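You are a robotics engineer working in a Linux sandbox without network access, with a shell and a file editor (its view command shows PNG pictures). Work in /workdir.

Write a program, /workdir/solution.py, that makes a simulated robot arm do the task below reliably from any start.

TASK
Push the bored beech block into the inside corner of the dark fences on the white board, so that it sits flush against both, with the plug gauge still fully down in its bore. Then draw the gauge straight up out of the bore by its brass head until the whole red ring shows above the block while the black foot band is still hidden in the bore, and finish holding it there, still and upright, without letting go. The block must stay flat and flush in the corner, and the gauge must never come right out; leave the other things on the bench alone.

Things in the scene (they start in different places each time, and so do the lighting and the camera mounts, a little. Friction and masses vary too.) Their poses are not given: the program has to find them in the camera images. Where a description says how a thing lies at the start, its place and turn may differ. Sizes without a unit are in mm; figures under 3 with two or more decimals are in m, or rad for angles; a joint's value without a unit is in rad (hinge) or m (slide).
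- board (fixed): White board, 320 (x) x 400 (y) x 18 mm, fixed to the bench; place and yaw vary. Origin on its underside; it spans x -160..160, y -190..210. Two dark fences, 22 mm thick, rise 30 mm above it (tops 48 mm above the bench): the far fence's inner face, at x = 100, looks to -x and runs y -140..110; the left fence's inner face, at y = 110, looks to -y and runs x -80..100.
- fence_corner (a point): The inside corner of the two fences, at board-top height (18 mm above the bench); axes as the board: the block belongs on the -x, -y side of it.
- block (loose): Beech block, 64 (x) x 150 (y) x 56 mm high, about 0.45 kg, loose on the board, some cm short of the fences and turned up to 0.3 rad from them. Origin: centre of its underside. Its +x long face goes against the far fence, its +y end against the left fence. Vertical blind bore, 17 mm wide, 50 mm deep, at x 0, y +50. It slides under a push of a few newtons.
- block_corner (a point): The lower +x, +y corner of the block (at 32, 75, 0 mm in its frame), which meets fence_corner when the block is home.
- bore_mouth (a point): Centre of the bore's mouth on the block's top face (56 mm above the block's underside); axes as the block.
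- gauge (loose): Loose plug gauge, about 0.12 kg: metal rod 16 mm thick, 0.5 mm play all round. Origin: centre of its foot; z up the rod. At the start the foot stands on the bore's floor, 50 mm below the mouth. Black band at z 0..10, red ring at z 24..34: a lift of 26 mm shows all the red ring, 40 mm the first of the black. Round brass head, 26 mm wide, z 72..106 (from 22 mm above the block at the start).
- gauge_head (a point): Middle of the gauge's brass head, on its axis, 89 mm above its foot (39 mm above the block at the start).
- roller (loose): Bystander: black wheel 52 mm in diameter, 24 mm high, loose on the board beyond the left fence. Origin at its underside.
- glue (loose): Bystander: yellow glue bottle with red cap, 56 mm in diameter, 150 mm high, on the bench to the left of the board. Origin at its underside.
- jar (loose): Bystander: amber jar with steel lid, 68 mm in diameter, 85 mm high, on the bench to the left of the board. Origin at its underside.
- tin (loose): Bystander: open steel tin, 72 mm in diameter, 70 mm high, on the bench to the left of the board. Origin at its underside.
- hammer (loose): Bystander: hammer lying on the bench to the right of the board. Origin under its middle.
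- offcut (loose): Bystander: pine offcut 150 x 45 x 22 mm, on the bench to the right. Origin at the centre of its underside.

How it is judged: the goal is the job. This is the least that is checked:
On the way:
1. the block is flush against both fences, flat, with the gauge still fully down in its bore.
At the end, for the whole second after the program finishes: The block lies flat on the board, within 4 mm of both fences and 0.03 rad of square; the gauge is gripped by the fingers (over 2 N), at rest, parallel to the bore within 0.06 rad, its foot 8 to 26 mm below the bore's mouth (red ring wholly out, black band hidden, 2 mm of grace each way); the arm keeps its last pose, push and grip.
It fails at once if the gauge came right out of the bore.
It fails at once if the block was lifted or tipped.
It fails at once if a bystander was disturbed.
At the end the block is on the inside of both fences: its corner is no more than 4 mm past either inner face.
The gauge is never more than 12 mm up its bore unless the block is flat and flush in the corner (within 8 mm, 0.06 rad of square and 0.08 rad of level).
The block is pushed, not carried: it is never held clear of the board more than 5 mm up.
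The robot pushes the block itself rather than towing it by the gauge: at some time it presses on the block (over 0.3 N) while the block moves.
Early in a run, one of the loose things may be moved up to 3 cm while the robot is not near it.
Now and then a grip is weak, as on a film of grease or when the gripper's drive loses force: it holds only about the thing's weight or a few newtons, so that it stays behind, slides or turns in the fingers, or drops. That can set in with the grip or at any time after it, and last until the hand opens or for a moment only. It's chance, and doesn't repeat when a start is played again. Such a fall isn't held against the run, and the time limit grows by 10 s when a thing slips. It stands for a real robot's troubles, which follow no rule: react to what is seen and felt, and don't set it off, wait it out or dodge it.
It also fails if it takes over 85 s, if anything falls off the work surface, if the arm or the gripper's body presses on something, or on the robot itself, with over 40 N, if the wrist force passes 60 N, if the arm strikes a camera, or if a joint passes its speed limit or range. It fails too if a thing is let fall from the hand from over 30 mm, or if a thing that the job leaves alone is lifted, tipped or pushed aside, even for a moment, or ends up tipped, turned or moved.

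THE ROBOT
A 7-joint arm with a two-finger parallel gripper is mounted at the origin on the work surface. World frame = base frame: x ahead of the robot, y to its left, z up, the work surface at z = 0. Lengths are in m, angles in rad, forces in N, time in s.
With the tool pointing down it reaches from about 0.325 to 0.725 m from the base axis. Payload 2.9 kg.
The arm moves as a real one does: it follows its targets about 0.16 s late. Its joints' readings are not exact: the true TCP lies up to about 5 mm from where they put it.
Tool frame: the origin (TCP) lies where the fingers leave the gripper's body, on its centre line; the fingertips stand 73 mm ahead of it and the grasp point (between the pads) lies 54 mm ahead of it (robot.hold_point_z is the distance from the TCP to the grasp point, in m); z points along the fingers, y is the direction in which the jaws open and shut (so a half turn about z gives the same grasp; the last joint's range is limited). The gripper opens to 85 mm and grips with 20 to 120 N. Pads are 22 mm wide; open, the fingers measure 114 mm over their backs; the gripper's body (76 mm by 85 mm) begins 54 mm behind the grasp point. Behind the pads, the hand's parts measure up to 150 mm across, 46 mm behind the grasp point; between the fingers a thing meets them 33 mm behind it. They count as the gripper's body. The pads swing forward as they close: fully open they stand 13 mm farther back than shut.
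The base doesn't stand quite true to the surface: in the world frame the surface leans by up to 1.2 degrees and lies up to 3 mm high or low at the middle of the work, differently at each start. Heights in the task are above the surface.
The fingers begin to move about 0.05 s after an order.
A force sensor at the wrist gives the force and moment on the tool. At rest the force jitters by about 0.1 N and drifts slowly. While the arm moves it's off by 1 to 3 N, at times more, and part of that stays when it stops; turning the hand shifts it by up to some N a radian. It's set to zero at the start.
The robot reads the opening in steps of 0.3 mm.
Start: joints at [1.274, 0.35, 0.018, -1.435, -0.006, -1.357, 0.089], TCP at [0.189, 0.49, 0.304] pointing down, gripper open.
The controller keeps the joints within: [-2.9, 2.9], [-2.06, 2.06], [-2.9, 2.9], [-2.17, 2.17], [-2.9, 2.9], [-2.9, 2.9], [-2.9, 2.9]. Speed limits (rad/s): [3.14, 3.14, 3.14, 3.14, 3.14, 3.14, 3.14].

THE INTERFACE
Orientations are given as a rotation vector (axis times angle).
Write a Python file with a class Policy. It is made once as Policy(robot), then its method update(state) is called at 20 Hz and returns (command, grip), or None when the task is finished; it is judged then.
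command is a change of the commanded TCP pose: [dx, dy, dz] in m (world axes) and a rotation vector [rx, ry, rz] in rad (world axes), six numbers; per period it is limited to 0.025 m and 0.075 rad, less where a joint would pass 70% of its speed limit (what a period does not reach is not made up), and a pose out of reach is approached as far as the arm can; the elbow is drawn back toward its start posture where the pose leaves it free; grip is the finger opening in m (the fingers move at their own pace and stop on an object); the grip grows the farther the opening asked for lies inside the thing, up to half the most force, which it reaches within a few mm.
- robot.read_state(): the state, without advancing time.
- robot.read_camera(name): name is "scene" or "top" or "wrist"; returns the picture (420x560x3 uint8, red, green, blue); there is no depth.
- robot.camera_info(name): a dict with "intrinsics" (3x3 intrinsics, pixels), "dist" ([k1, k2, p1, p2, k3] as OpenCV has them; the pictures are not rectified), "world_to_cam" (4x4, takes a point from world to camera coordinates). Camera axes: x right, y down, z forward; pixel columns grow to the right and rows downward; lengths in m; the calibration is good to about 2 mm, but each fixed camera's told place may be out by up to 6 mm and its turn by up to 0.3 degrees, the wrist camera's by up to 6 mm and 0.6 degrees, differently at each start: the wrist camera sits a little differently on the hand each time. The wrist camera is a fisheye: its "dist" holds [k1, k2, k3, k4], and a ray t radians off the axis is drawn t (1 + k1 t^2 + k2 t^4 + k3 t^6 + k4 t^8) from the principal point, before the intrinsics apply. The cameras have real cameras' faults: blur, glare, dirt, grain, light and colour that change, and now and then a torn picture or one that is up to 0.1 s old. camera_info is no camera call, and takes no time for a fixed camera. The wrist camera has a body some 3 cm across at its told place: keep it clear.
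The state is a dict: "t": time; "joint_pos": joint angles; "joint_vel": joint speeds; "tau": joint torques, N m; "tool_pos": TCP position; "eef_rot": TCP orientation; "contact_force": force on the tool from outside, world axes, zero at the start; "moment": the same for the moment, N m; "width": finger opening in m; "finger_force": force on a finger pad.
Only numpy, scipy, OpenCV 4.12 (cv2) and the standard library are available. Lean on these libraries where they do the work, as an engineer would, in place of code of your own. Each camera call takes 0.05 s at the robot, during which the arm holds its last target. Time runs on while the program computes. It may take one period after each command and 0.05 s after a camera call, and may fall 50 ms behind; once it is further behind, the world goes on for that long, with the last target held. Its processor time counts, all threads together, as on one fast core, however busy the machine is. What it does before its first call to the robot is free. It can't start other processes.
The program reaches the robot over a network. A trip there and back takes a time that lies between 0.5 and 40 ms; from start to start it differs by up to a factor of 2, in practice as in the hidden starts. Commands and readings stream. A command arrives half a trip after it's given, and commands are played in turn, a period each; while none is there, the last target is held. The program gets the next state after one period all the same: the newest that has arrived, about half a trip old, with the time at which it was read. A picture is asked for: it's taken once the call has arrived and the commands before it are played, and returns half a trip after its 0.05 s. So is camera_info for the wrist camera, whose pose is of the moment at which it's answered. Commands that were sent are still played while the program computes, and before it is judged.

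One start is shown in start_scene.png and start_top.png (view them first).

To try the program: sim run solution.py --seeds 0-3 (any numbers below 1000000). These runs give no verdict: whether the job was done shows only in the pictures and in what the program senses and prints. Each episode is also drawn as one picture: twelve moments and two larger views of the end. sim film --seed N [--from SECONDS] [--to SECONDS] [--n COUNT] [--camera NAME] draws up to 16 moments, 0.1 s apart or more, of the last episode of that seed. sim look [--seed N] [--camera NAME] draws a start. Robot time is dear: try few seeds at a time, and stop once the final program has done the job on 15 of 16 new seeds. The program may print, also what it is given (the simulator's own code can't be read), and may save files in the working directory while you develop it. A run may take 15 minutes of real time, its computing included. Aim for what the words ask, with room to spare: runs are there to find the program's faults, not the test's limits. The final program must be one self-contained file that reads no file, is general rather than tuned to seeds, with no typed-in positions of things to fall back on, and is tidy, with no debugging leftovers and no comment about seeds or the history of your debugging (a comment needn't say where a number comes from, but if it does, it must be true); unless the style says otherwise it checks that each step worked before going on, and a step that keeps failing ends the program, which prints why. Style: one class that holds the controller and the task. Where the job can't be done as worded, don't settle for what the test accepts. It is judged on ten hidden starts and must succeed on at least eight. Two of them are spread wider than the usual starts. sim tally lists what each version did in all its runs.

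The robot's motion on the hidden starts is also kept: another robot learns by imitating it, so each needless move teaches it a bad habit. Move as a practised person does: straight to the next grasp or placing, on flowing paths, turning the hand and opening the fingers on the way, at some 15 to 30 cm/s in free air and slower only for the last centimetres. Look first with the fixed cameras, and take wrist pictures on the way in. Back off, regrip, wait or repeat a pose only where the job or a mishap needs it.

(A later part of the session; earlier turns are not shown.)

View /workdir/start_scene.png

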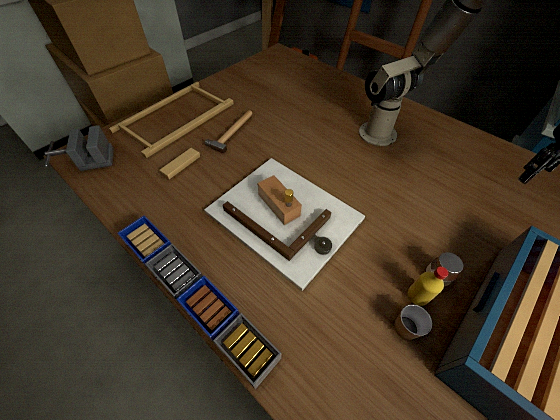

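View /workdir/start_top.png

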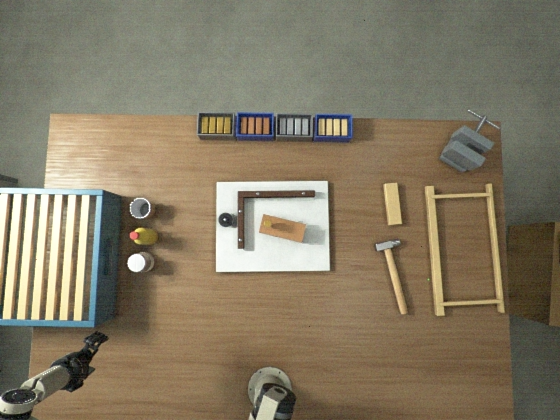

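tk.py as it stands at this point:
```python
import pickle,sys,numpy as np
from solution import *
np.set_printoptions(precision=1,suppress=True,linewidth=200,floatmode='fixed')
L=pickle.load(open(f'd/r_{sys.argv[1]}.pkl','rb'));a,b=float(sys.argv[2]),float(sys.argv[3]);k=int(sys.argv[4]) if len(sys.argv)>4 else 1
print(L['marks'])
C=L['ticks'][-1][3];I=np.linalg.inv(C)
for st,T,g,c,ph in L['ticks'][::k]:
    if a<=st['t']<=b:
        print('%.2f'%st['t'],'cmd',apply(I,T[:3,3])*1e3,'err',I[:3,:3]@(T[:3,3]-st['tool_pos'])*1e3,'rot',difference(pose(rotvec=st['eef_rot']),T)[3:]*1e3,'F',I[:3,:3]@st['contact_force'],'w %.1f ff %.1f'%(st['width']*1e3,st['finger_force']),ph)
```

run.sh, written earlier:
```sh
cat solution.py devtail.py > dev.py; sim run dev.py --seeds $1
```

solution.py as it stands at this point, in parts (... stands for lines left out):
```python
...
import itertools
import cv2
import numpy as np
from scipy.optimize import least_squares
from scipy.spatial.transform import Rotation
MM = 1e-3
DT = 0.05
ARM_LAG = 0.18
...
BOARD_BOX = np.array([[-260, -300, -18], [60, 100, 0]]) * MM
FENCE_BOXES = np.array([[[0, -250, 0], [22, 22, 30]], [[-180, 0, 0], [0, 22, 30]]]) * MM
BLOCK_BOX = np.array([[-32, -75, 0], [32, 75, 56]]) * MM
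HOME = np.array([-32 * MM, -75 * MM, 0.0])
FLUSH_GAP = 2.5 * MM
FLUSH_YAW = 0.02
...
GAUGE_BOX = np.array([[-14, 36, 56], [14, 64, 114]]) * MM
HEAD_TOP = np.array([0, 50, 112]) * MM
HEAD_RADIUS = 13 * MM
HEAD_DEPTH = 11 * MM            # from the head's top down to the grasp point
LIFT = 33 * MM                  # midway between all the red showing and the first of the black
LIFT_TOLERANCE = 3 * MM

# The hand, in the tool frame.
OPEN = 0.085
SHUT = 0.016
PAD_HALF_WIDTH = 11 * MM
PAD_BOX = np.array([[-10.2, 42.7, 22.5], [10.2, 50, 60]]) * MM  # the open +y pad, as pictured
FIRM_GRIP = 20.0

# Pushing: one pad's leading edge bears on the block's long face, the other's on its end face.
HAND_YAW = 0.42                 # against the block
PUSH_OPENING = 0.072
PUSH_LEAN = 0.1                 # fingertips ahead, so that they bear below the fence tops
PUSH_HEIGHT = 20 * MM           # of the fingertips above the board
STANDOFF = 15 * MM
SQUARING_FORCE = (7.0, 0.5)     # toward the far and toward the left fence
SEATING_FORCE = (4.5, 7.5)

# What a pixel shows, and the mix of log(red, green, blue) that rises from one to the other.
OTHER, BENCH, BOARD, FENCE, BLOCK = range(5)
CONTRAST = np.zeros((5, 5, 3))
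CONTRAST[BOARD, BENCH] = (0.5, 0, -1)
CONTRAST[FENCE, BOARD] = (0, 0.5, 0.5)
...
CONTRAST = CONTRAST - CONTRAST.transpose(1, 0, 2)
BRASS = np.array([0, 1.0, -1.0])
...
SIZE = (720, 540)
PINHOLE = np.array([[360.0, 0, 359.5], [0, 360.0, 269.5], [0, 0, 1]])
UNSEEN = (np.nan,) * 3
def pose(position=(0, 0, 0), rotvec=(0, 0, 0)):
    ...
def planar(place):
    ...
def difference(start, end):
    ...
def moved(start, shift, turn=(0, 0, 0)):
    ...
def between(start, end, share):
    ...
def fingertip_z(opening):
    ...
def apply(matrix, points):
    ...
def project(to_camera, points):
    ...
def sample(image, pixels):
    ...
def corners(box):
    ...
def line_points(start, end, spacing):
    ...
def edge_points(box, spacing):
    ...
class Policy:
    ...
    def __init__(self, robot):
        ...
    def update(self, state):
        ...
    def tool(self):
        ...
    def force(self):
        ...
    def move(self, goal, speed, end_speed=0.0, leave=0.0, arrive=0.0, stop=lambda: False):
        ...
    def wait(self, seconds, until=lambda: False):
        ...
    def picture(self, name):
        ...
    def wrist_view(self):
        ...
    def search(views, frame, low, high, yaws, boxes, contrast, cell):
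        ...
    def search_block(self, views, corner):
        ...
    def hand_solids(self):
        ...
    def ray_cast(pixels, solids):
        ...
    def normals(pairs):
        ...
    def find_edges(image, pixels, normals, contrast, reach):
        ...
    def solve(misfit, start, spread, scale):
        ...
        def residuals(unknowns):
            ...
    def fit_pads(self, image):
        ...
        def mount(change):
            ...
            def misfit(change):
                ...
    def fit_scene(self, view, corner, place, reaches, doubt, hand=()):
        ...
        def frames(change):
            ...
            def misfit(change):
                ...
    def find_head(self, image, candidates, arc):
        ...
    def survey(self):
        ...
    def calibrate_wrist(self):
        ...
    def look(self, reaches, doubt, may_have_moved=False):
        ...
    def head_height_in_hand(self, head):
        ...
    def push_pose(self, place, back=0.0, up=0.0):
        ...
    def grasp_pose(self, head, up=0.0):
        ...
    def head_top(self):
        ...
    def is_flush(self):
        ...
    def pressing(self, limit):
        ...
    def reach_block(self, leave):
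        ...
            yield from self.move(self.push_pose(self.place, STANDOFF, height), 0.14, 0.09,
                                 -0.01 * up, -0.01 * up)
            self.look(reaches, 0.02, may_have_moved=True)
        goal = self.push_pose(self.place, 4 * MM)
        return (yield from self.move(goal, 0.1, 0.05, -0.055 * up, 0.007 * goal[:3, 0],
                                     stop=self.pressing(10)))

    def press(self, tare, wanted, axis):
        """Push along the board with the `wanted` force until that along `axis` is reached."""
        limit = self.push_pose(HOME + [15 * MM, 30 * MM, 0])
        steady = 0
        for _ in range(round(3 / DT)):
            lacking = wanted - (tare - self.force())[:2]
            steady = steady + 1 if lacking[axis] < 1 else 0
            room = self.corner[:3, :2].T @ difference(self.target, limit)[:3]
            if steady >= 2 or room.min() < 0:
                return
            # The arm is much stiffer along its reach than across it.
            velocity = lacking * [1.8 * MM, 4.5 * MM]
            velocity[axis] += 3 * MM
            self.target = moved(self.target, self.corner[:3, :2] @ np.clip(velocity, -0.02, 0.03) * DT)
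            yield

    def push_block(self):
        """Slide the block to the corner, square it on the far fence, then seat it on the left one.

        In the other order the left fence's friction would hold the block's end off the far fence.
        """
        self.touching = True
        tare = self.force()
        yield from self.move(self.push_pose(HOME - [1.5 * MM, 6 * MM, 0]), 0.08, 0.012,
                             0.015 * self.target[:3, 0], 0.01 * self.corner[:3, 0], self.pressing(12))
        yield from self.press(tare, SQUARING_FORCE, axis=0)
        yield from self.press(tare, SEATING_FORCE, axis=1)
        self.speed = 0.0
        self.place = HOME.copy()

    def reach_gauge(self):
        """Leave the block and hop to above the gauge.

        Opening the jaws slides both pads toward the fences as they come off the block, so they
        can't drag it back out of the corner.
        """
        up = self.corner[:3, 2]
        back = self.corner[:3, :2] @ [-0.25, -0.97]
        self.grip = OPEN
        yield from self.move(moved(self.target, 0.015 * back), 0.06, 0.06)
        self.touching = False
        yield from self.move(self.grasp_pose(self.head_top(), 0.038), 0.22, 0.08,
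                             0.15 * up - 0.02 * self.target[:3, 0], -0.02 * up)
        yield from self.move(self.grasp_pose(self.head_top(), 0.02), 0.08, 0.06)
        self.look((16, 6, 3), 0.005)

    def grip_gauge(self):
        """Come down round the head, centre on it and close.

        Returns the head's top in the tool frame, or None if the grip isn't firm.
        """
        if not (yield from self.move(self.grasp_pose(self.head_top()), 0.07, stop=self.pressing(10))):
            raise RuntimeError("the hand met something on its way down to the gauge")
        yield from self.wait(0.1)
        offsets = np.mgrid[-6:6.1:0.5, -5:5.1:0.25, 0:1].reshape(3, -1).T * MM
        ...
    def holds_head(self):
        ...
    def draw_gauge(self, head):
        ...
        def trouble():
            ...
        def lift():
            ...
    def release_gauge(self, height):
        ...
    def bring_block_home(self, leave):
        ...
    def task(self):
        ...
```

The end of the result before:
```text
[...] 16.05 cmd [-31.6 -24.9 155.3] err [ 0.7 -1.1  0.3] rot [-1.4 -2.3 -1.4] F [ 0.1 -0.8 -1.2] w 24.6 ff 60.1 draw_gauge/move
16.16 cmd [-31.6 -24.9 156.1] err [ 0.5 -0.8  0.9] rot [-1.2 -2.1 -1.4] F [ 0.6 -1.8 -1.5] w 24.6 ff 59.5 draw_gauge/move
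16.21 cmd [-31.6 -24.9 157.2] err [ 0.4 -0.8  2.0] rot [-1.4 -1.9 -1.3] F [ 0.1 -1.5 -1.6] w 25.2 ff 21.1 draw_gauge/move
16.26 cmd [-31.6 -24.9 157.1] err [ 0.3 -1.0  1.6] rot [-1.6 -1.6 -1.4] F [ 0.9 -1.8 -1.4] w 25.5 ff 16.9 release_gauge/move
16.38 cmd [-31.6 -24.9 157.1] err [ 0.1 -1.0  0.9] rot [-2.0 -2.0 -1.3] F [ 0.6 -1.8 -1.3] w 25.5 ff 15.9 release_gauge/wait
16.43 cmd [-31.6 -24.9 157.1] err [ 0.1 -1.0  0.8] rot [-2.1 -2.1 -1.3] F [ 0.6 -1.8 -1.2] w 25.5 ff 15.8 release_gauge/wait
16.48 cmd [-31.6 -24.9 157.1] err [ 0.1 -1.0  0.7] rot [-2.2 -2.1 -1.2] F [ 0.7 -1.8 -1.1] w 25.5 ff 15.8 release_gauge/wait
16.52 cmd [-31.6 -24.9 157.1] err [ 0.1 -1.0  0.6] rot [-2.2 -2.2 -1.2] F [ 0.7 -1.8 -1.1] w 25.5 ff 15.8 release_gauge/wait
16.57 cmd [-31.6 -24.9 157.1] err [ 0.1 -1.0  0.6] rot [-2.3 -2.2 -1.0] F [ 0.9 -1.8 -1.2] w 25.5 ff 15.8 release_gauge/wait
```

```bash
cd /workdir; python3 - <<'E'
s=open('solution.py').read()
def rep(a,b):
    global s
    assert a in s,a
    s=s.replace(a,b)
rep("""SQUARING_FORCE = (7.0, 0.5)     # toward the far and toward the left fence
SEATING_FORCE = (4.5, 7.5)""","""TOUCH_FORCE = 3.5               # tells that the block has met the left fence
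SEAT_FORCE = np.array([8.5, 1.3])   # toward the far and toward the left fence""")
rep("FIRM_GRIP = 20.0","FIRM_GRIP = 8.0")
a=s.index("    def press(");b=s.index("    def reach_gauge")
s=s[:a]+'''    def push_block(self):
        """Slide the block until it touches the left fence, then seat it on the far one.

        The left fence gets only a light push: its friction would hold the block off the far fence.
        """
        self.touching = True
        tare, axes = self.force(), self.corner[:3, :2]
        limit = self.push_pose(HOME + [12 * MM, 15 * MM, 0])

        def pushing():
            return (tare - self.force())[:2]

        def advance(velocity):
            self.target = moved(self.target, axes @ velocity * DT)
            return np.all(axes.T @ difference(self.target, limit)[:3] > 0)

        yield from self.move(self.push_pose(HOME - [7 * MM, 3 * MM, 0]), 0.08, 0.015,
                             0.015 * self.target[:3, 0], stop=self.pressing(12))
        while pushing()[1] < TOUCH_FORCE and advance(np.array([0.001, 0.012])):
            yield
        lead = axes[:, 1] @ difference(self.tool(), self.target)[:3]
        self.target = moved(self.target, -max(lead - 1.5 * MM, 0) * axes[:, 1])
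        steady = 0
        for _ in range(round(3 / DT)):
            lacking = SEAT_FORCE - pushing()
            steady = steady + 1 if lacking[0] < 1.5 and lacking[1] > -1.2 else 0
            # The arm is much stiffer along its reach than across it.
            if steady >= 3 or not advance(np.clip(lacking * [2 * MM, 3 * MM], -0.02, 0.014)):
                break
            yield
        self.speed = 0.0
        self.place = HOME.copy()

'''+s[b:]
rep("[-0.25, -0.97]","[-0.92, -0.39]")
rep("0.015 * back","0.012 * back")
rep("0.15 * up - 0.02 * self.target[:3, 0]","0.15 * up + 0.025 * back")
open('solution.py','w').write(s)
E
sh run.sh 4,6,7,9
```

```text
seed 4: ran (13.34 s, 0.29 s of it while the program computed)
  peaks (forces smoothed over 0.04 s; joint_speed as a share of its limit): {'wrist_N': 9.35, 'joint_speed': 0.3}
  printed:
    fit t=0.01 [701.43  -2.4   16.97] [   1.81    0.24 -212.45] blk [ -62.94  -79.61 -176.41] share 0.97 cpu 24
    fit t=0.01 [698.5   -4.99  25.32] [  -3.83    7.97 -205.75] blk [ -64.96  -79.2  -188.84] share 0.70 cpu 32
    fit t=3.31 [705.56  -3.6   21.99] [   0.97    6.76 -208.63] blk [ -64.8   -79.13 -184.66] share 0.82 cpu 30
    fit t=3.83 [706.83  -3.11  21.98] [  -1.75    9.17 -209.88] blk [ -65.38  -80.34 -181.35] share 1.00 cpu 16
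    fit t=8.98 [704.52  -3.46  22.1 ] [   0.77    2.69 -210.61] blk [0.05 0.51 0.7 ] share 0.92 cpu 25
    fit t=9.65 [705.07  -3.2   21.5 ] [  -1.25    3.14 -209.52] blk [0.08 0.26 1.84] share 0.89 cpu 12
    head [ 2.76  0.47 43.51] [ 1.26  0.22 43.51] 0.21982190722510928
    slip 0.0 33.428270214363046 0.2400355339050293
    slip 0.0 33.662450427250455 0.24085856619335355
    fit t=11.98 [705.02  -3.12  21.18] [  -1.57    4.08 -209.52] blk [-0.19 -0.05 -0.64] share 0.58 cpu 10
    fit t=11.98 [704.98  -3.13  20.94] [  -1.94    5.18 -209.58] blk [  0.38  -5.2  318.21] share 0.43 cpu 25
    Done: the block is home and the gauge is held 34 mm up.
    log 474411
seed 6: ran (18.32 s, 0.28 s of it while the program computed)
  peaks (forces smoothed over 0.04 s; joint_speed as a share of its limit): {'wrist_N': 12.71, 'joint_speed': 0.35}
  printed:
    fit t=0.01 [626.72 126.91  22.74] [  0.15   2.28 -62.18] blk [-48.21 -65.74 -90.61] share 1.00 cpu 20
    fit t=0.01 [630.9  128.44  19.67] [  2.5    6.71 -56.98] blk [-49.52 -65.73 -99.47] share 1.00 cpu 24
    fit t=2.94 [630.29 129.91  22.88] [  6.14   8.76 -65.46] blk [-48.62 -65.59 -95.23] share 0.71 cpu 22
    fit t=3.41 [631.77 131.37  19.15] [  4.09   3.53 -68.05] blk [-48.97 -65.85 -90.9 ] share 0.74 cpu 23
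    fit t=8.07 [628.46 130.19  21.97] [  7.48   5.86 -65.71] blk [-3.19 -1.52 43.16] share 0.84 cpu 31
    The block isn't home yet; pushing again.
    fit t=9.12 [629.86 128.99  23.81] [  7.96  11.59 -65.34] blk [-3.48 -0.86 47.16] share 0.69 cpu 19
    fit t=9.12 [629.87 128.99  23.81] [  7.96  11.69 -65.36] blk [-3.5  -0.86 47.3 ] share 0.69 cpu 20
    fit t=9.64 [629.67 129.67  22.31] [  6.67   6.44 -65.07] blk [-3.08 -1.07 48.06] share 0.61 cpu 21
    fit t=9.64 [629.68 129.66  22.29] [  6.8   6.  -65.1] blk [-3.07 -1.07 48.09] share 0.63 cpu 36
    fit t=14.02 [628.76 130.46  21.83] [  4.9    6.04 -66.07] blk [-1.32 -0.92 16.43] share 0.80 cpu 23
    fit t=14.68 [629.2  130.26  21.89] [  7.83   9.01 -64.98] blk [-1.42 -0.47 17.69] share 0.94 cpu 10
    head [ 3.    0.67 42.87] [ 1.5   0.42 42.87] 0.1893387067885626
    slip 0.0 33.17808824684082 0.18102085022699266
    slip 0.0 33.382762849546225 0.18080098288399832
    fit t=17.02 [629.1  130.64  21.09] [  5.12   6.35 -65.41] blk [-1.05 -1.15 10.07] share 0.93 cpu 16
    Done: the block is home and the gauge is held 33 mm up.
    log 475070
seed 7: ran (13.65 s, 0.23 s of it while the program computed)
  peaks (forces smoothed over 0.04 s; joint_speed as a share of its limit): {'wrist_N': 17.41, 'joint_speed': 0.27}
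  printed:
    fit t=0.01 [664.21 199.28  18.82] [   0.76    1.27 -135.35] blk [-78.02 -52.17 178.34] share 0.95 cpu 24
    fit t=0.01 [655.69 203.41  19.46] [   7.02    1.96 -139.34] blk [-78.42 -52.61 185.67] share 0.99 cpu 23
    fit t=2.72 [664.02 203.09  24.01] [   9.79   -4.42 -135.79] blk [-77.59 -52.65 179.24] share 0.88 cpu 25
    fit t=3.23 [663.8  203.13  23.49] [   8.6    -4.34 -134.45] blk [-77.45 -52.44 178.24] share 0.88 cpu 23
    fit t=9.38 [662.68 202.5   25.15] [   9.01    0.43 -134.31] blk [0.46 0.36 8.09] share 0.90 cpu 22
    fit t=9.99 [663.18 202.86  25.03] [   7.1    -0.12 -135.09] blk [ 0.72  0.68 12.49] share 0.90 cpu 11
    head [ 2.31  1.35 42.59] [ 1.81  0.35 42.59] 0.1800069808959961
    slip 0.20083682008367743 33.55155675954113 0.17233632859729586
    slip 0.20083682008367743 33.793784981144064 0.17378241675240652
    fit t=12.35 [663.2  202.99  23.44] [  11.98   -2.81 -135.34] blk [ 1.58 -0.52  2.59] share 0.89 cpu 10
    Done: the block is home and the gauge is held 34 mm up.
    log 474473
seed 9: ran (12.73 s, 0.17 s of it while the program computed)
  peaks (forces smoothed over 0.04 s; joint_speed as a share of its limit): {'wrist_N': 7.81, 'joint_speed': 0.28}
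  printed:
    fit t=0.01 [599.8  177.28  10.82] [  1.37  -0.76 135.41] blk [-60.59 -51.28 232.39] share 1.00 cpu 22
    fit t=0.01 [589.78 178.19  15.72] [  2.51   5.9  138.97] blk [-60.11 -50.23 233.2 ] share 0.95 cpu 24
    fit t=2.92 [596.42 178.37  18.92] [  0.09   2.03 136.23] blk [-59.93 -49.91 230.95] share 0.75 cpu 29
    fit t=3.34 [595.87 177.4   18.33] [ -1.12   3.29 138.2 ] blk [-59.87 -49.45 230.22] share 0.82 cpu 22
    fit t=8.41 [595.18 177.94  17.11] [ -0.14  -0.13 135.45] blk [-0.42 -0.24  3.65] share 0.99 cpu 20
    fit t=9.07 [595.16 177.86  17.74] [ -1.47   0.29 136.09] blk [-0.3 -0.   3.2] share 1.00 cpu 12
    head [ 2.45 -1.04 42.28] [ 1.45 -1.04 42.28] 0.19074094863164992
    slip 0.0 33.794345767504424 0.1966080211457752
    slip 0.0 34.024919404731996 0.1957422892252604
    fit t=11.43 [595.35 178.1   16.9 ] [ -0.39   0.08 136.05] blk [-0.05 -0.58 -1.64] share 0.95 cpu 11
    Done: the block is home and the gauge is held 34 mm up.
    log 474433
seed 4 drawn, picture: /workdir/pics/film_28_4.png
seed 6 drawn, picture: /workdir/pics/film_28_6.png
seed 7 drawn, picture: /workdir/pics/film_28_7.png
seed 9 drawn, picture: /workdir/pics/film_28_9.png
4 run
```

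```bash
cd /workdir; python3 tk.py 475070 4.7 7.0 1 | cut -c1-150; python3 tk.py 475070 11 12.8 1 | cut -c1-150; python3 tk.py 474473 4.9 8.2 2 | cut -c1-150
```

```text
[]
4.71 cmd [ -86.5 -149.9   80.7] err [ 9.3 15.3 -0.1] rot [-1.7  1.2 41.2] F [-0.8 -1.2  0.5] w 72.1 ff 0.5 bring_block_home/push_block/move
4.76 cmd [ -84.1 -146.7   80.7] err [ 9.2 14.9 -0.2] rot [-1.7  1.0 37.1] F [-0.0 -1.2  0.4] w 72.1 ff 0.4 bring_block_home/push_block/move
4.81 cmd [ -81.8 -143.4   80.6] err [ 9.1 14.4 -0.2] rot [-1.7  1.0 32.6] F [ 0.1 -0.9 -0.1] w 72.1 ff 0.5 bring_block_home/push_block/move
4.86 cmd [ -79.5 -140.1   80.5] err [ 9.0 14.2 -0.3] rot [-1.6  0.9 27.4] F [-0.2 -1.1 -0.0] w 72.1 ff 0.4 bring_block_home/push_block/move
4.91 cmd [ -77.4 -137.0   80.5] err [ 8.7 13.7 -0.3] rot [-1.6  0.9 21.4] F [ 0.0 -0.6 -0.5] w 72.1 ff 0.5 bring_block_home/push_block/move
4.96 cmd [ -75.5 -134.3   80.4] err [ 8.3 13.1 -0.3] rot [-1.6  0.9 15.4] F [-0.3 -0.8 -0.0] w 72.1 ff 0.5 bring_block_home/push_block/move
5.01 cmd [ -73.9 -131.8   80.4] err [ 7.6 12.1 -0.4] rot [-1.6  1.0 10.6] F [ 0.1 -0.8  0.1] w 72.1 ff 0.5 bring_block_home/push_block/move
5.06 cmd [ -72.5 -129.8   80.3] err [ 6.8 10.9 -0.4] rot [-1.6  1.0  7.1] F [-0.2 -0.8  0.7] w 72.1 ff 0.5 bring_block_home/push_block/move
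5.11 cmd [ -71.4 -128.1   80.3] err [ 5.8  9.5 -0.4] rot [-1.6  1.1  4.8] F [ 0.4 -1.2 -0.2] w 72.1 ff 0.5 bring_block_home/push_block/move
5.16 cmd [ -70.5 -126.7   80.3] err [ 4.8  8.1 -0.4] rot [-1.6  1.1  3.4] F [-0.1 -0.8  0.4] w 72.1 ff 0.5 bring_block_home/push_block/move
5.21 cmd [ -70.1 -126.0   80.2] err [ 3.7  6.4 -0.4] rot [-1.5  1.2  2.5] F [-0.6 -1.0  0.6] w 72.1 ff 0.5 bring_block_home/push_block/move
5.26 cmd [ -70.0 -125.4   80.2] err [ 2.3  4.9 -0.4] rot [-1.5  1.2  2.0] F [-0.5 -0.8  0.4] w 72.1 ff 0.5 bring_block_home/push_block
5.31 cmd [ -70.0 -124.8   80.2] err [ 1.2  3.8 -0.3] rot [-1.5  1.2  1.7] F [-0.4 -0.8  0.7] w 72.1 ff 0.5 bring_block_home/push_block
5.36 cmd [ -69.9 -124.2   80.2] err [ 0.5  3.1 -0.3] rot [-1.5  1.3  1.6] F [-0.1 -0.8  0.6] w 72.1 ff 0.6 bring_block_home/push_block
5.41 cmd [ -69.9 -123.6   80.2] err [ 0.3  3.4 -0.3] rot [-0.5  0.3  2.2] F [-1.9 -2.4  1.9] w 72.1 ff 1.3 bring_block_home/push_block
5.46 cmd [ -69.8 -123.0   80.2] err [ 0.2  3.9 -0.3] rot [ 1.1 -0.3  2.0] F [-2.1 -3.7  2.0] w 72.1 ff 1.8 bring_block_home/push_block
5.51 cmd [ -69.8 -122.4   80.2] err [-0.1  4.4 -0.3] rot [ 3.9 -0.5 -0.0] F [-1.6 -4.0  1.1] w 72.1 ff 2.0 bring_block_home/push_block
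5.56 cmd [ -69.1 -125.8   80.2] err [ 0.5  0.9 -0.2] rot [ 5.4 -0.7 -0.5] F [-1.4 -6.0  0.6] w 72.1 ff 3.0 bring_block_home/push_block
5.61 cmd [ -68.4 -126.2   80.2] err [ 1.2  0.5 -0.2] rot [ 5.3 -0.7  1.1] F [-1.6 -4.9  0.5] w 72.1 ff 2.7 bring_block_home/push_block
5.66 cmd [ -67.7 -126.7   80.2] err [ 1.9 -0.1 -0.2] rot [ 4.9 -0.8  2.0] F [-1.8 -5.3  1.3] w 72.1 ff 2.9 bring_block_home/push_block
5.71 cmd [ -67.1 -127.0   80.3] err [ 2.1 -0.3 -0.2] rot [ 4.3 -0.5  1.8] F [-2.4 -4.3  1.0] w 72.1 ff 2.5 bring_block_home/push_block
5.76 cmd [ -66.6 -127.3   80.3] err [ 2.4 -0.5 -0.2] rot [ 3.3 -1.4  1.6] F [-4.5 -3.7  1.7] w 72.1 ff 2.5 bring_block_home/push_block
5.81 cmd [ -66.3 -127.6   80.3] err [ 2.4 -0.8 -0.1] rot [ 2.8 -2.4  0.8] F [-5.7 -3.9  3.5] w 72.1 ff 3.0 bring_block_home/push_block
5.86 cmd [ -66.1 -127.8   80.3] err [ 2.3 -1.1 -0.1] rot [ 2.1 -3.1 -0.1] F [-6.2 -3.6  4.0] w 72.1 ff 3.6 bring_block_home/push_block
5.91 cmd [ -65.9 -128.0   80.3] err [ 2.2 -1.4 -0.0] rot [ 1.5 -3.7 -0.7] F [-6.9 -3.6  4.8] w 72.1 ff 3.9 bring_block_home/push_block
5.96 cmd [ -65.8 -128.3   80.3] err [ 2.1 -1.7  0.0] rot [ 0.2 -4.1 -0.4] F [-7.3 -3.5  5.3] w 72.1 ff 4.3 bring_block_home/push_block
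6.01 cmd [ -65.7 -128.5   80.3] err [ 2.0 -1.9  0.1] rot [-1.3 -4.4  0.6] F [-7.9 -3.4  5.9] w 72.1 ff 4.5 bring_block_home/push_block
6.06 cmd [ -65.7 -128.7   80.3] err [ 1.9 -2.2  0.1] rot [-2.8 -4.4  2.0] F [-8.0 -3.2  6.1] w 72.1 ff 4.6 bring_block_home/push_block
6.11 cmd [ -65.6 -128.8   80.3] err [ 1.8 -2.5  0.2] rot [-4.3 -4.3  3.1] F [-8.2 -3.2  6.5] w 72.1 ff 4.8 bring_block_home/push_block
6.16 cmd [ -65.6 -129.0   80.3] err [ 1.7 -2.6  0.2] rot [-4.5 -4.6  2.7] F [-8.3 -3.0  7.3] w 72.1 ff 5.1 bring_block_home/push_block
6.21 cmd [ -65.6 -129.1   80.3] err [ 1.6 -2.7  0.3] rot [-4.8 -4.9  2.5] F [-8.7 -2.8  8.5] w 72.1 ff 5.3 bring_block_home/push_block
6.26 cmd [ -65.9 -129.3   80.3] err [ 1.2 -2.9  0.3] rot [-4.9 -5.1  2.1] F [-9.5 -2.6  9.4] w 72.1 ff 5.7 bring_block_home/reach_gauge/move
6.31 cmd [ -66.6 -129.6   80.3] err [ 0.3 -3.2  0.5] rot [-5.1 -5.0  1.6] F [-7.6 -3.2  7.1] w 72.1 ff 4.5 bring_block_home/reach_gauge/move
6.36 cmd [ -67.6 -130.0   80.3] err [-1.5 -4.6  0.6] rot [ -5.4  -2.7 -11.1] F [ 0.8 -0.1  0.3] w 76.8 ff 0.0 bring_block_home/reach_gauge/move
6.41 cmd [ -69.0 -130.6   80.2] err [-3.2 -6.4  0.4] rot [ -5.7  -1.5 -11.4] F [-0.2  0.0  1.2] w 83.2 ff 0.0 bring_block_home/reach_gauge/move
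6.46 cmd [ -70.8 -131.3   80.2] err [-5.1 -8.3  0.6] rot [ -5.1  -1.1 -12.8] F [-0.5 -0.5  0.1] w 85.0 ff 0.0 bring_block_home/reach_gauge/move
6.51 cmd [ -72.8 -132.2   80.2] err [ -7.7 -10.3   0.4] rot [ -4.3   1.1 -14.8] F [0.1 0.1 0.8] w 85.0 ff 0.0 bring_block_home/reach_gauge/move
6.56 cmd [ -76.6 -133.8   80.2] err [-11.2 -12.0   1.0] rot [ -4.6   1.5 -14.4] F [0.4 0.8 0.6] w 85.0 ff 0.0 bring_block_home/reach_gauge/move
6.61 cmd [ -77.3 -134.0   84.6] err [-10.0  -9.6   5.9] rot [ -3.3  -0.3 -11.1] F [ 0.1 -0.9  0.2] w 85.0 ff 0.0 bring_block_home/reach_gauge/move
6.66 cmd [ -78.1 -134.2   90.2] err [-8.7 -7.2 11.7] rot [-3.1 -0.1 -7.5] F [-0.1 -0.1  0.4] w 85.0 ff 0.0 bring_block_home/reach_gauge/move
6.71 cmd [ -79.0 -134.3   97.3] err [-7.0 -5.1 18.1] rot [-3.5  0.3 -4.3] F [-0.5  0.2  0.1] w 85.0 ff 0.0 bring_block_home/reach_gauge/move
6.76 cmd [ -79.9 -134.1  105.8] err [-6.4 -3.1 24.2] rot [-4.3  5.0 -2.0] F [-0.2 -0.0 -0.6] w 85.0 ff 0.0 bring_block_home/reach_gauge/move
6.81 cmd [ -80.7 -133.5  115.6] err [-6.1 -0.9 29.7] rot [-5.6 10.9 -0.7] F [ 0.8 -0.2  1.1] w 85.0 ff 0.0 bring_block_home/reach_gauge/move
6.86 cmd [ -81.3 -132.2  126.5] err [-5.1  1.7 34.7] rot [-7.4 15.8  1.3] F [ 0.9 -0.3  0.8] w 85.0 ff 0.0 bring_block_home/reach_gauge/move
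6.91 cmd [ -81.4 -130.1  137.3] err [-2.8  4.9 39.0] rot [-9.2 18.4  3.1] F [ 0.2 -0.8  0.2] w 85.0 ff 0.0 bring_block_home/reach_gauge/move
6.96 cmd [ -81.0 -127.2  147.9] err [ 0.4  8.8 42.4] rot [-10.6  18.9   5.3] F [-0.8 -0.2  0.8] w 85.0 ff 0.0 bring_block_home/reach_gauge/move
[]
11.01 cmd [ -71.1 -123.5   83.2] err [-0.4  2.7  2.9] rot [-2.0 -3.2  9.7] F [ 0.1 -0.4  0.6] w 72.1 ff 0.1 bring_block_home/push_block
11.06 cmd [ -71.0 -122.9   83.2] err [-0.2  3.2  2.6] rot [-1.3 -2.9  8.6] F [ 0.0 -0.8  0.2] w 72.1 ff 0.4 bring_block_home/push_block
11.11 cmd [ -71.0 -122.3   83.2] err [-0.1  3.7  2.3] rot [-0.8 -2.6  8.1] F [ 0.1 -1.0  0.2] w 72.1 ff 0.4 bring_block_home/push_block
11.16 cmd [ -70.9 -121.7   83.2] err [-0.0  4.4  2.0] rot [-0.6 -2.1  8.5] F [ 0.1 -0.7  0.5] w 72.1 ff 0.2 bring_block_home/push_block
11.21 cmd [ -70.9 -121.1   83.2] err [-0.1  5.0  1.6] rot [-0.3 -1.5  8.8] F [ 0.2 -0.7  0.6] w 72.1 ff 0.2 bring_block_home/push_block
11.26 cmd [ -70.8 -120.5   83.2] err [-0.1  5.5  1.4] rot [ 0.1 -1.2  9.1] F [ 0.0 -0.8  0.2] w 72.1 ff 0.3 bring_block_home/push_block
11.31 cmd [ -70.8 -119.9   83.2] err [-0.1  6.0  1.3] rot [ 0.4 -1.0  9.6] F [ 0.3 -0.9  0.0] w 72.1 ff 0.4 bring_block_home/push_block
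11.36 cmd [ -70.7 -119.3   83.2] err [-0.1  6.6  1.2] rot [ 0.6 -0.8 10.2] F [-0.0 -0.7  0.4] w 72.1 ff 0.2 bring_block_home/push_block
11.41 cmd [ -70.7 -118.7   83.2] err [-0.0  7.0  1.1] rot [ 1.3 -0.7 10.5] F [-0.1 -1.8 -0.1] w 72.1 ff 0.9 bring_block_home/push_block
11.46 cmd [ -70.0 -124.3   83.2] err [0.8 1.1 1.1] rot [ 2.4 -1.1 10.3] F [-0.8 -3.8 -0.3] w 72.1 ff 1.8 bring_block_home/push_block
11.51 cmd [ -69.3 -124.7   83.2] err [1.6 0.6 1.0] rot [ 3.1 -1.2 10.7] F [-0.7 -3.9 -1.0] w 72.1 ff 1.8 bring_block_home/push_block
11.56 cmd [ -68.6 -125.0   83.2] err [2.3 0.3 1.1] rot [ 3.1 -1.2 10.6] F [-0.7 -3.6 -1.0] w 72.1 ff 1.6 bring_block_home/push_block
11.61 cmd [ -67.9 -125.4   83.2] err [ 2.9 -0.1  1.1] rot [ 3.1 -1.2  8.6] F [-1.0 -3.9 -0.8] w 72.1 ff 2.0 bring_block_home/push_block
11.66 cmd [ -67.2 -125.8   83.2] err [ 3.5 -0.3  1.1] rot [ 2.6 -1.0  6.4] F [-0.7 -3.8 -0.3] w 72.1 ff 1.6 bring_block_home/push_block
11.71 cmd [ -66.5 -126.1   83.2] err [ 4.1 -0.5  1.2] rot [ 2.1 -0.9  4.9] F [-0.9 -3.6  0.7] w 72.1 ff 1.7 bring_block_home/push_block
11.76 cmd [ -65.8 -126.5   83.2] err [ 4.6 -0.7  1.1] rot [ 1.5 -0.8  3.9] F [-1.0 -3.4 -0.3] w 72.1 ff 1.8 bring_block_home/push_block
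11.81 cmd [ -65.1 -126.9   83.2] err [ 4.6 -0.9  0.6] rot [ 0.8 -0.3  3.4] F [-1.1 -3.9 -1.3] w 72.1 ff 1.8 bring_block_home/push_block
11.86 cmd [ -64.4 -127.2   83.2] err [ 4.3 -1.0 -0.2] rot [0.2 1.0 3.2] F [-1.4 -3.5 -1.0] w 72.1 ff 1.4 bring_block_home/push_block
11.91 cmd [ -63.7 -127.5   83.2] err [ 3.9 -1.3 -0.9] rot [-0.5  2.1  2.9] F [-2.2 -3.0 -0.7] w 72.1 ff 1.5 bring_block_home/push_block
11.96 cmd [ -63.1 -127.8   83.2] err [ 3.6 -1.6 -0.9] rot [-0.6  1.6  1.4] F [-3.5 -3.4 -1.2] w 72.1 ff 2.0 bring_block_home/push_block
12.01 cmd [ -62.8 -128.0   83.2] err [ 3.5 -1.8 -0.6] rot [-0.9  0.1 -0.1] F [-5.7 -2.7  2.2] w 72.1 ff 2.9 bring_block_home/push_block
12.06 cmd [ -62.6 -128.3   83.2] err [ 3.2 -2.3 -0.5] rot [-1.5 -1.0 -0.4] F [-7.3 -2.9  4.5] w 72.1 ff 4.0 bring_block_home/push_block
12.11 cmd [ -62.5 -128.4   83.2] err [ 2.9 -2.6 -0.4] rot [-2.2 -1.8 -0.7] F [-8.0 -2.4  5.2] w 72.1 ff 4.5 bring_block_home/push_block
12.16 cmd [ -62.5 -128.6   83.2] err [ 2.6 -2.8 -0.3] rot [-2.7 -2.7 -1.0] F [-9.2 -2.4  6.3] w 72.1 ff 5.2 bring_block_home/push_block
12.21 cmd [ -62.9 -128.7   83.2] err [ 2.1 -3.0 -0.3] rot [-3.2 -3.3 -1.2] F [-9.9 -2.3  7.4] w 72.1 ff 5.5 bring_block_home/reach_gauge/move
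12.26 cmd [ -63.6 -129.0   83.2] err [ 1.2 -3.4 -0.2] rot [-3.7 -3.1 -1.4] F [-8.6 -1.8  5.5] w 72.1 ff 4.6 bring_block_home/reach_gauge/move
12.31 cmd [ -64.6 -129.5   83.2] err [-1.1 -4.2 -0.4] rot [ -2.5   0.2 -16.6] F [ 0.2 -0.3  0.8] w 76.8 ff 0.2 bring_block_home/reach_gauge/move
12.36 cmd [ -66.0 -130.1   83.2] err [-3.3 -5.2 -0.9] rot [ -2.6   2.5 -15.6] F [ 0.6 -0.7  1.7] w 83.2 ff 0.0 bring_block_home/reach_gauge/move
12.41 cmd [ -67.7 -130.8   83.2] err [-5.0 -6.3 -0.8] rot [ -2.7   2.7 -14.5] F [-0.7 -0.2  0.8] w 85.0 ff 0.0 bring_block_home/reach_gauge/move
12.46 cmd [ -69.8 -131.7   83.2] err [-7.4 -7.6 -0.9] rot [ -2.9   4.3 -14.1] F [ 0.0 -0.2  1.1] w 85.0 ff 0.0 bring_block_home/reach_gauge/move
12.51 cmd [ -73.6 -133.3   83.2] err [-11.4  -9.8  -0.7] rot [ -2.9   5.6 -14.4] F [0.9 0.0 1.2] w 85.0 ff 0.0 bring_block_home/reach_gauge/move
12.56 cmd [ -74.2 -133.5   87.5] err [-10.5 -10.4   4.9] rot [ -2.8   3.6 -15.4] F [ 0.4 -0.1  1.2] w 85.0 ff 0.0 bring_block_home/reach_gauge/move
12.61 cmd [ -75.0 -133.7   93.2] err [ -8.4 -10.2  12.5] rot [ -2.9   0.2 -15.0] F [ 0.8 -0.0  0.0] w 85.0 ff 0.0 bring_block_home/reach_gauge/move
12.66 cmd [ -75.9 -133.9  100.3] err [-6.5 -7.4 19.7] rot [ -2.0  -1.2 -11.5] F [-0.6 -0.3  0.5] w 85.0 ff 0.0 bring_block_home/reach_gauge/move
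12.71 cmd [ -76.8 -133.7  108.7] err [-5.9 -4.4 25.9] rot [-1.9  3.4 -7.5] F [-1.4 -0.2 -0.1] w 85.0 ff 0.0 bring_block_home/reach_gauge/move
12.76 cmd [ -77.7 -133.2  118.6] err [-5.6 -1.4 31.3] rot [-2.8  9.1 -3.6] F [-0.3 -0.6  0.6] w 85.0 ff 0.0 bring_block_home/reach_gauge/move
[]
4.92 cmd [ -74.3 -129.2   82.7] err [ 8.9 10.0  0.6] rot [ 0.2  0.5 -1.8] F [-0.8 -1.3  0.4] w 72.1 ff 0.4 bring_block_home/push_block/move
5.03 cmd [ -71.9 -127.0   82.6] err [6.4 7.2 0.5] rot [0.5 0.6 1.0] F [-0.5 -0.8  0.8] w 72.1 ff 0.5 bring_block_home/push_block/move
5.12 cmd [ -71.5 -126.2   82.6] err [3.2 3.5 0.4] rot [0.6 0.7 0.6] F [-0.3 -0.7  0.8] w 72.1 ff 0.5 bring_block_home/push_block
5.22 cmd [ -71.4 -125.0   82.6] err [1.2 1.6 0.4] rot [0.4 0.8 0.0] F [-0.5 -0.8  0.9] w 72.1 ff 0.5 bring_block_home/push_block
5.33 cmd [ -71.3 -123.8   82.6] err [0.4 1.7 0.4] rot [0.8 0.4 0.4] F [-1.0 -1.3  1.0] w 72.1 ff 0.7 bring_block_home/push_block
5.42 cmd [ -71.2 -122.6   82.6] err [0.2 2.8 0.5] rot [ 1.3 -0.7  0.8] F [-1.9 -1.6  1.9] w 72.1 ff 1.2 bring_block_home/push_block
5.53 cmd [ -71.1 -121.4   82.6] err [-0.5  4.0  0.6] rot [ 1.0 -0.4  3.5] F [-1.5 -1.2  2.1] w 72.1 ff 1.1 bring_block_home/push_block
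5.62 cmd [ -71.0 -120.2   82.6] err [-0.8  5.0  0.7] rot [ 1.2 -0.6  5.5] F [-1.7 -1.8  2.5] w 72.1 ff 1.3 bring_block_home/push_block
5.72 cmd [ -70.9 -119.0   82.6] err [-1.2  6.1  0.8] rot [ 1.2 -0.7  7.6] F [-1.7 -1.6  2.6] w 72.1 ff 1.3 bring_block_home/push_block
5.83 cmd [ -70.8 -117.8   82.6] err [-1.1  6.3  0.9] rot [ 2.1 -1.1 18.2] F [-1.9 -3.5  3.5] w 72.1 ff 2.1 bring_block_home/push_block
5.92 cmd [ -69.5 -123.4   82.6] err [-0.1  0.5  1.0] rot [ 7.6 -0.9 11.8] F [-1.5 -5.4  2.0] w 72.1 ff 2.6 bring_block_home/push_block
6.03 cmd [ -68.2 -124.4   82.6] err [ 0.8 -0.3  1.1] rot [ 6.6 -1.1 11.0] F [-1.9 -4.3  4.0] w 72.1 ff 2.2 bring_block_home/push_block
6.12 cmd [ -67.0 -125.2   82.6] err [ 1.7 -0.8  1.7] rot [ 4.2 -1.9  7.0] F [-2.2 -3.7  3.8] w 72.1 ff 2.2 bring_block_home/push_block
6.22 cmd [ -65.8 -125.6   82.6] err [ 2.3 -1.0  1.8] rot [ 2.6 -2.2  4.2] F [-2.3 -3.2  2.6] w 72.1 ff 2.2 bring_block_home/push_block
6.33 cmd [ -64.4 -126.1   82.6] err [ 2.7 -1.3  1.7] rot [ 0.2 -2.1  4.4] F [-1.6 -3.3  0.8] w 72.1 ff 2.1 bring_block_home/push_block
6.42 cmd [ -63.2 -126.6   82.6] err [ 3.3 -1.8  1.5] rot [-3.3 -3.0  6.5] F [-3.0 -3.2 -0.3] w 72.1 ff 2.0 bring_block_home/push_block
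6.53 cmd [ -62.4 -126.9   82.6] err [ 3.5 -2.1  1.3] rot [-3.4 -3.9  4.3] F [-4.4 -1.7 -2.1] w 72.1 ff 2.3 bring_block_home/push_block
6.62 cmd [ -61.3 -126.8   82.6] err [ 2.7 -2.9  0.2] rot [-2.8  0.1  0.3] F [-2.3 -1.7 -1.4] w 72.1 ff 1.6 bring_block_home/push_block
6.72 cmd [ -60.4 -126.9   82.6] err [ 3.2 -3.1 -0.0] rot [-1.6 -0.8 -2.4] F [-4.9 -1.6 -3.3] w 72.1 ff 2.8 bring_block_home/push_block
6.83 cmd [ -60.1 -127.3   82.6] err [ 3.3 -3.6  0.1] rot [-0.6 -2.8 -3.5] F [-7.3 -3.0 -1.2] w 72.1 ff 3.9 bring_block_home/push_block
6.92 cmd [ -60.0 -127.8   82.6] err [ 3.1 -4.2  0.1] rot [-0.2 -4.1 -4.9] F [-8.5 -3.4 -0.0] w 72.1 ff 4.8 bring_block_home/push_block
7.03 cmd [ -60.3 -128.4   82.6] err [ 2.7 -4.7  0.2] rot [-0.0 -4.8 -5.8] F [-10.2  -3.4   2.0] w 72.1 ff 5.3 bring_block_home/push_block
7.12 cmd [ -60.8 -128.8   82.6] err [ 2.1 -5.1  0.3] rot [-0.2 -4.9 -9.3] F [-11.4  -3.0   3.8] w 72.1 ff 6.3 bring_block_home/push_block
7.22 cmd [ -61.6 -129.2   82.6] err [ 1.2 -5.4  0.3] rot [ -0.3  -5.2 -11.2] F [-12.6  -2.7   6.0] w 72.1 ff 6.9 bring_block_home/push_block
7.33 cmd [ -62.6 -129.6   82.6] err [ 0.0 -5.8  0.4] rot [ -0.3  -5.5 -12.3] F [-14.2  -2.8   7.8] w 72.1 ff 7.7 bring_block_home/push_block
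7.42 cmd [ -63.8 -130.0   82.6] err [-1.3 -6.3  0.5] rot [ -0.1  -5.5 -14.2] F [-14.1  -3.3   9.6] w 72.1 ff 8.5 bring_block_home/push_block
7.53 cmd [ -64.1 -130.1   82.6] err [-1.4 -6.2  0.5] rot [  0.4  -4.9 -15.7] F [-8.4 -1.4  7.1] w 72.1 ff 5.5 bring_block_home/push_block
7.62 cmd [ -65.1 -130.5   82.6] err [-2.3 -6.5  0.6] rot [  0.3  -2.9 -16.7] F [-6.3 -0.8  5.5] w 72.1 ff 4.3 bring_block_home/reach_gauge/move
7.72 cmd [ -67.5 -131.6   82.6] err [-5.7 -7.0  0.9] rot [  0.2   2.8 -15.6] F [ 0.3  0.2 -0.3] w 83.2 ff 0.0 bring_block_home/reach_gauge/move
7.83 cmd [ -71.3 -133.2   82.6] err [-7.7 -6.5  0.8] rot [  0.3   2.2 -10.2] F [ 0.3  0.1 -0.5] w 85.0 ff 0.0 bring_block_home/reach_gauge/move
7.92 cmd [ -75.8 -135.0   86.9] err [-9.2 -5.6  5.0] rot [ 0.5  1.6 -5.6] F [-0.1  0.0 -0.2] w 85.0 ff 0.0 bring_block_home/reach_gauge/move
8.03 cmd [ -77.5 -135.3   99.7] err [-6.4 -3.2 17.1] rot [-0.1  2.3 -2.8] F [-0.0 -0.7 -0.1] w 85.0 ff 0.0 bring_block_home/reach_gauge/move
8.12 cmd [ -79.3 -134.4  117.9] err [-5.5 -0.9 29.3] rot [-3.1 12.0 -0.5] F [-0.2  0.2 -0.6] w 85.0 ff 0.0 bring_block_home/reach_gauge/move
```

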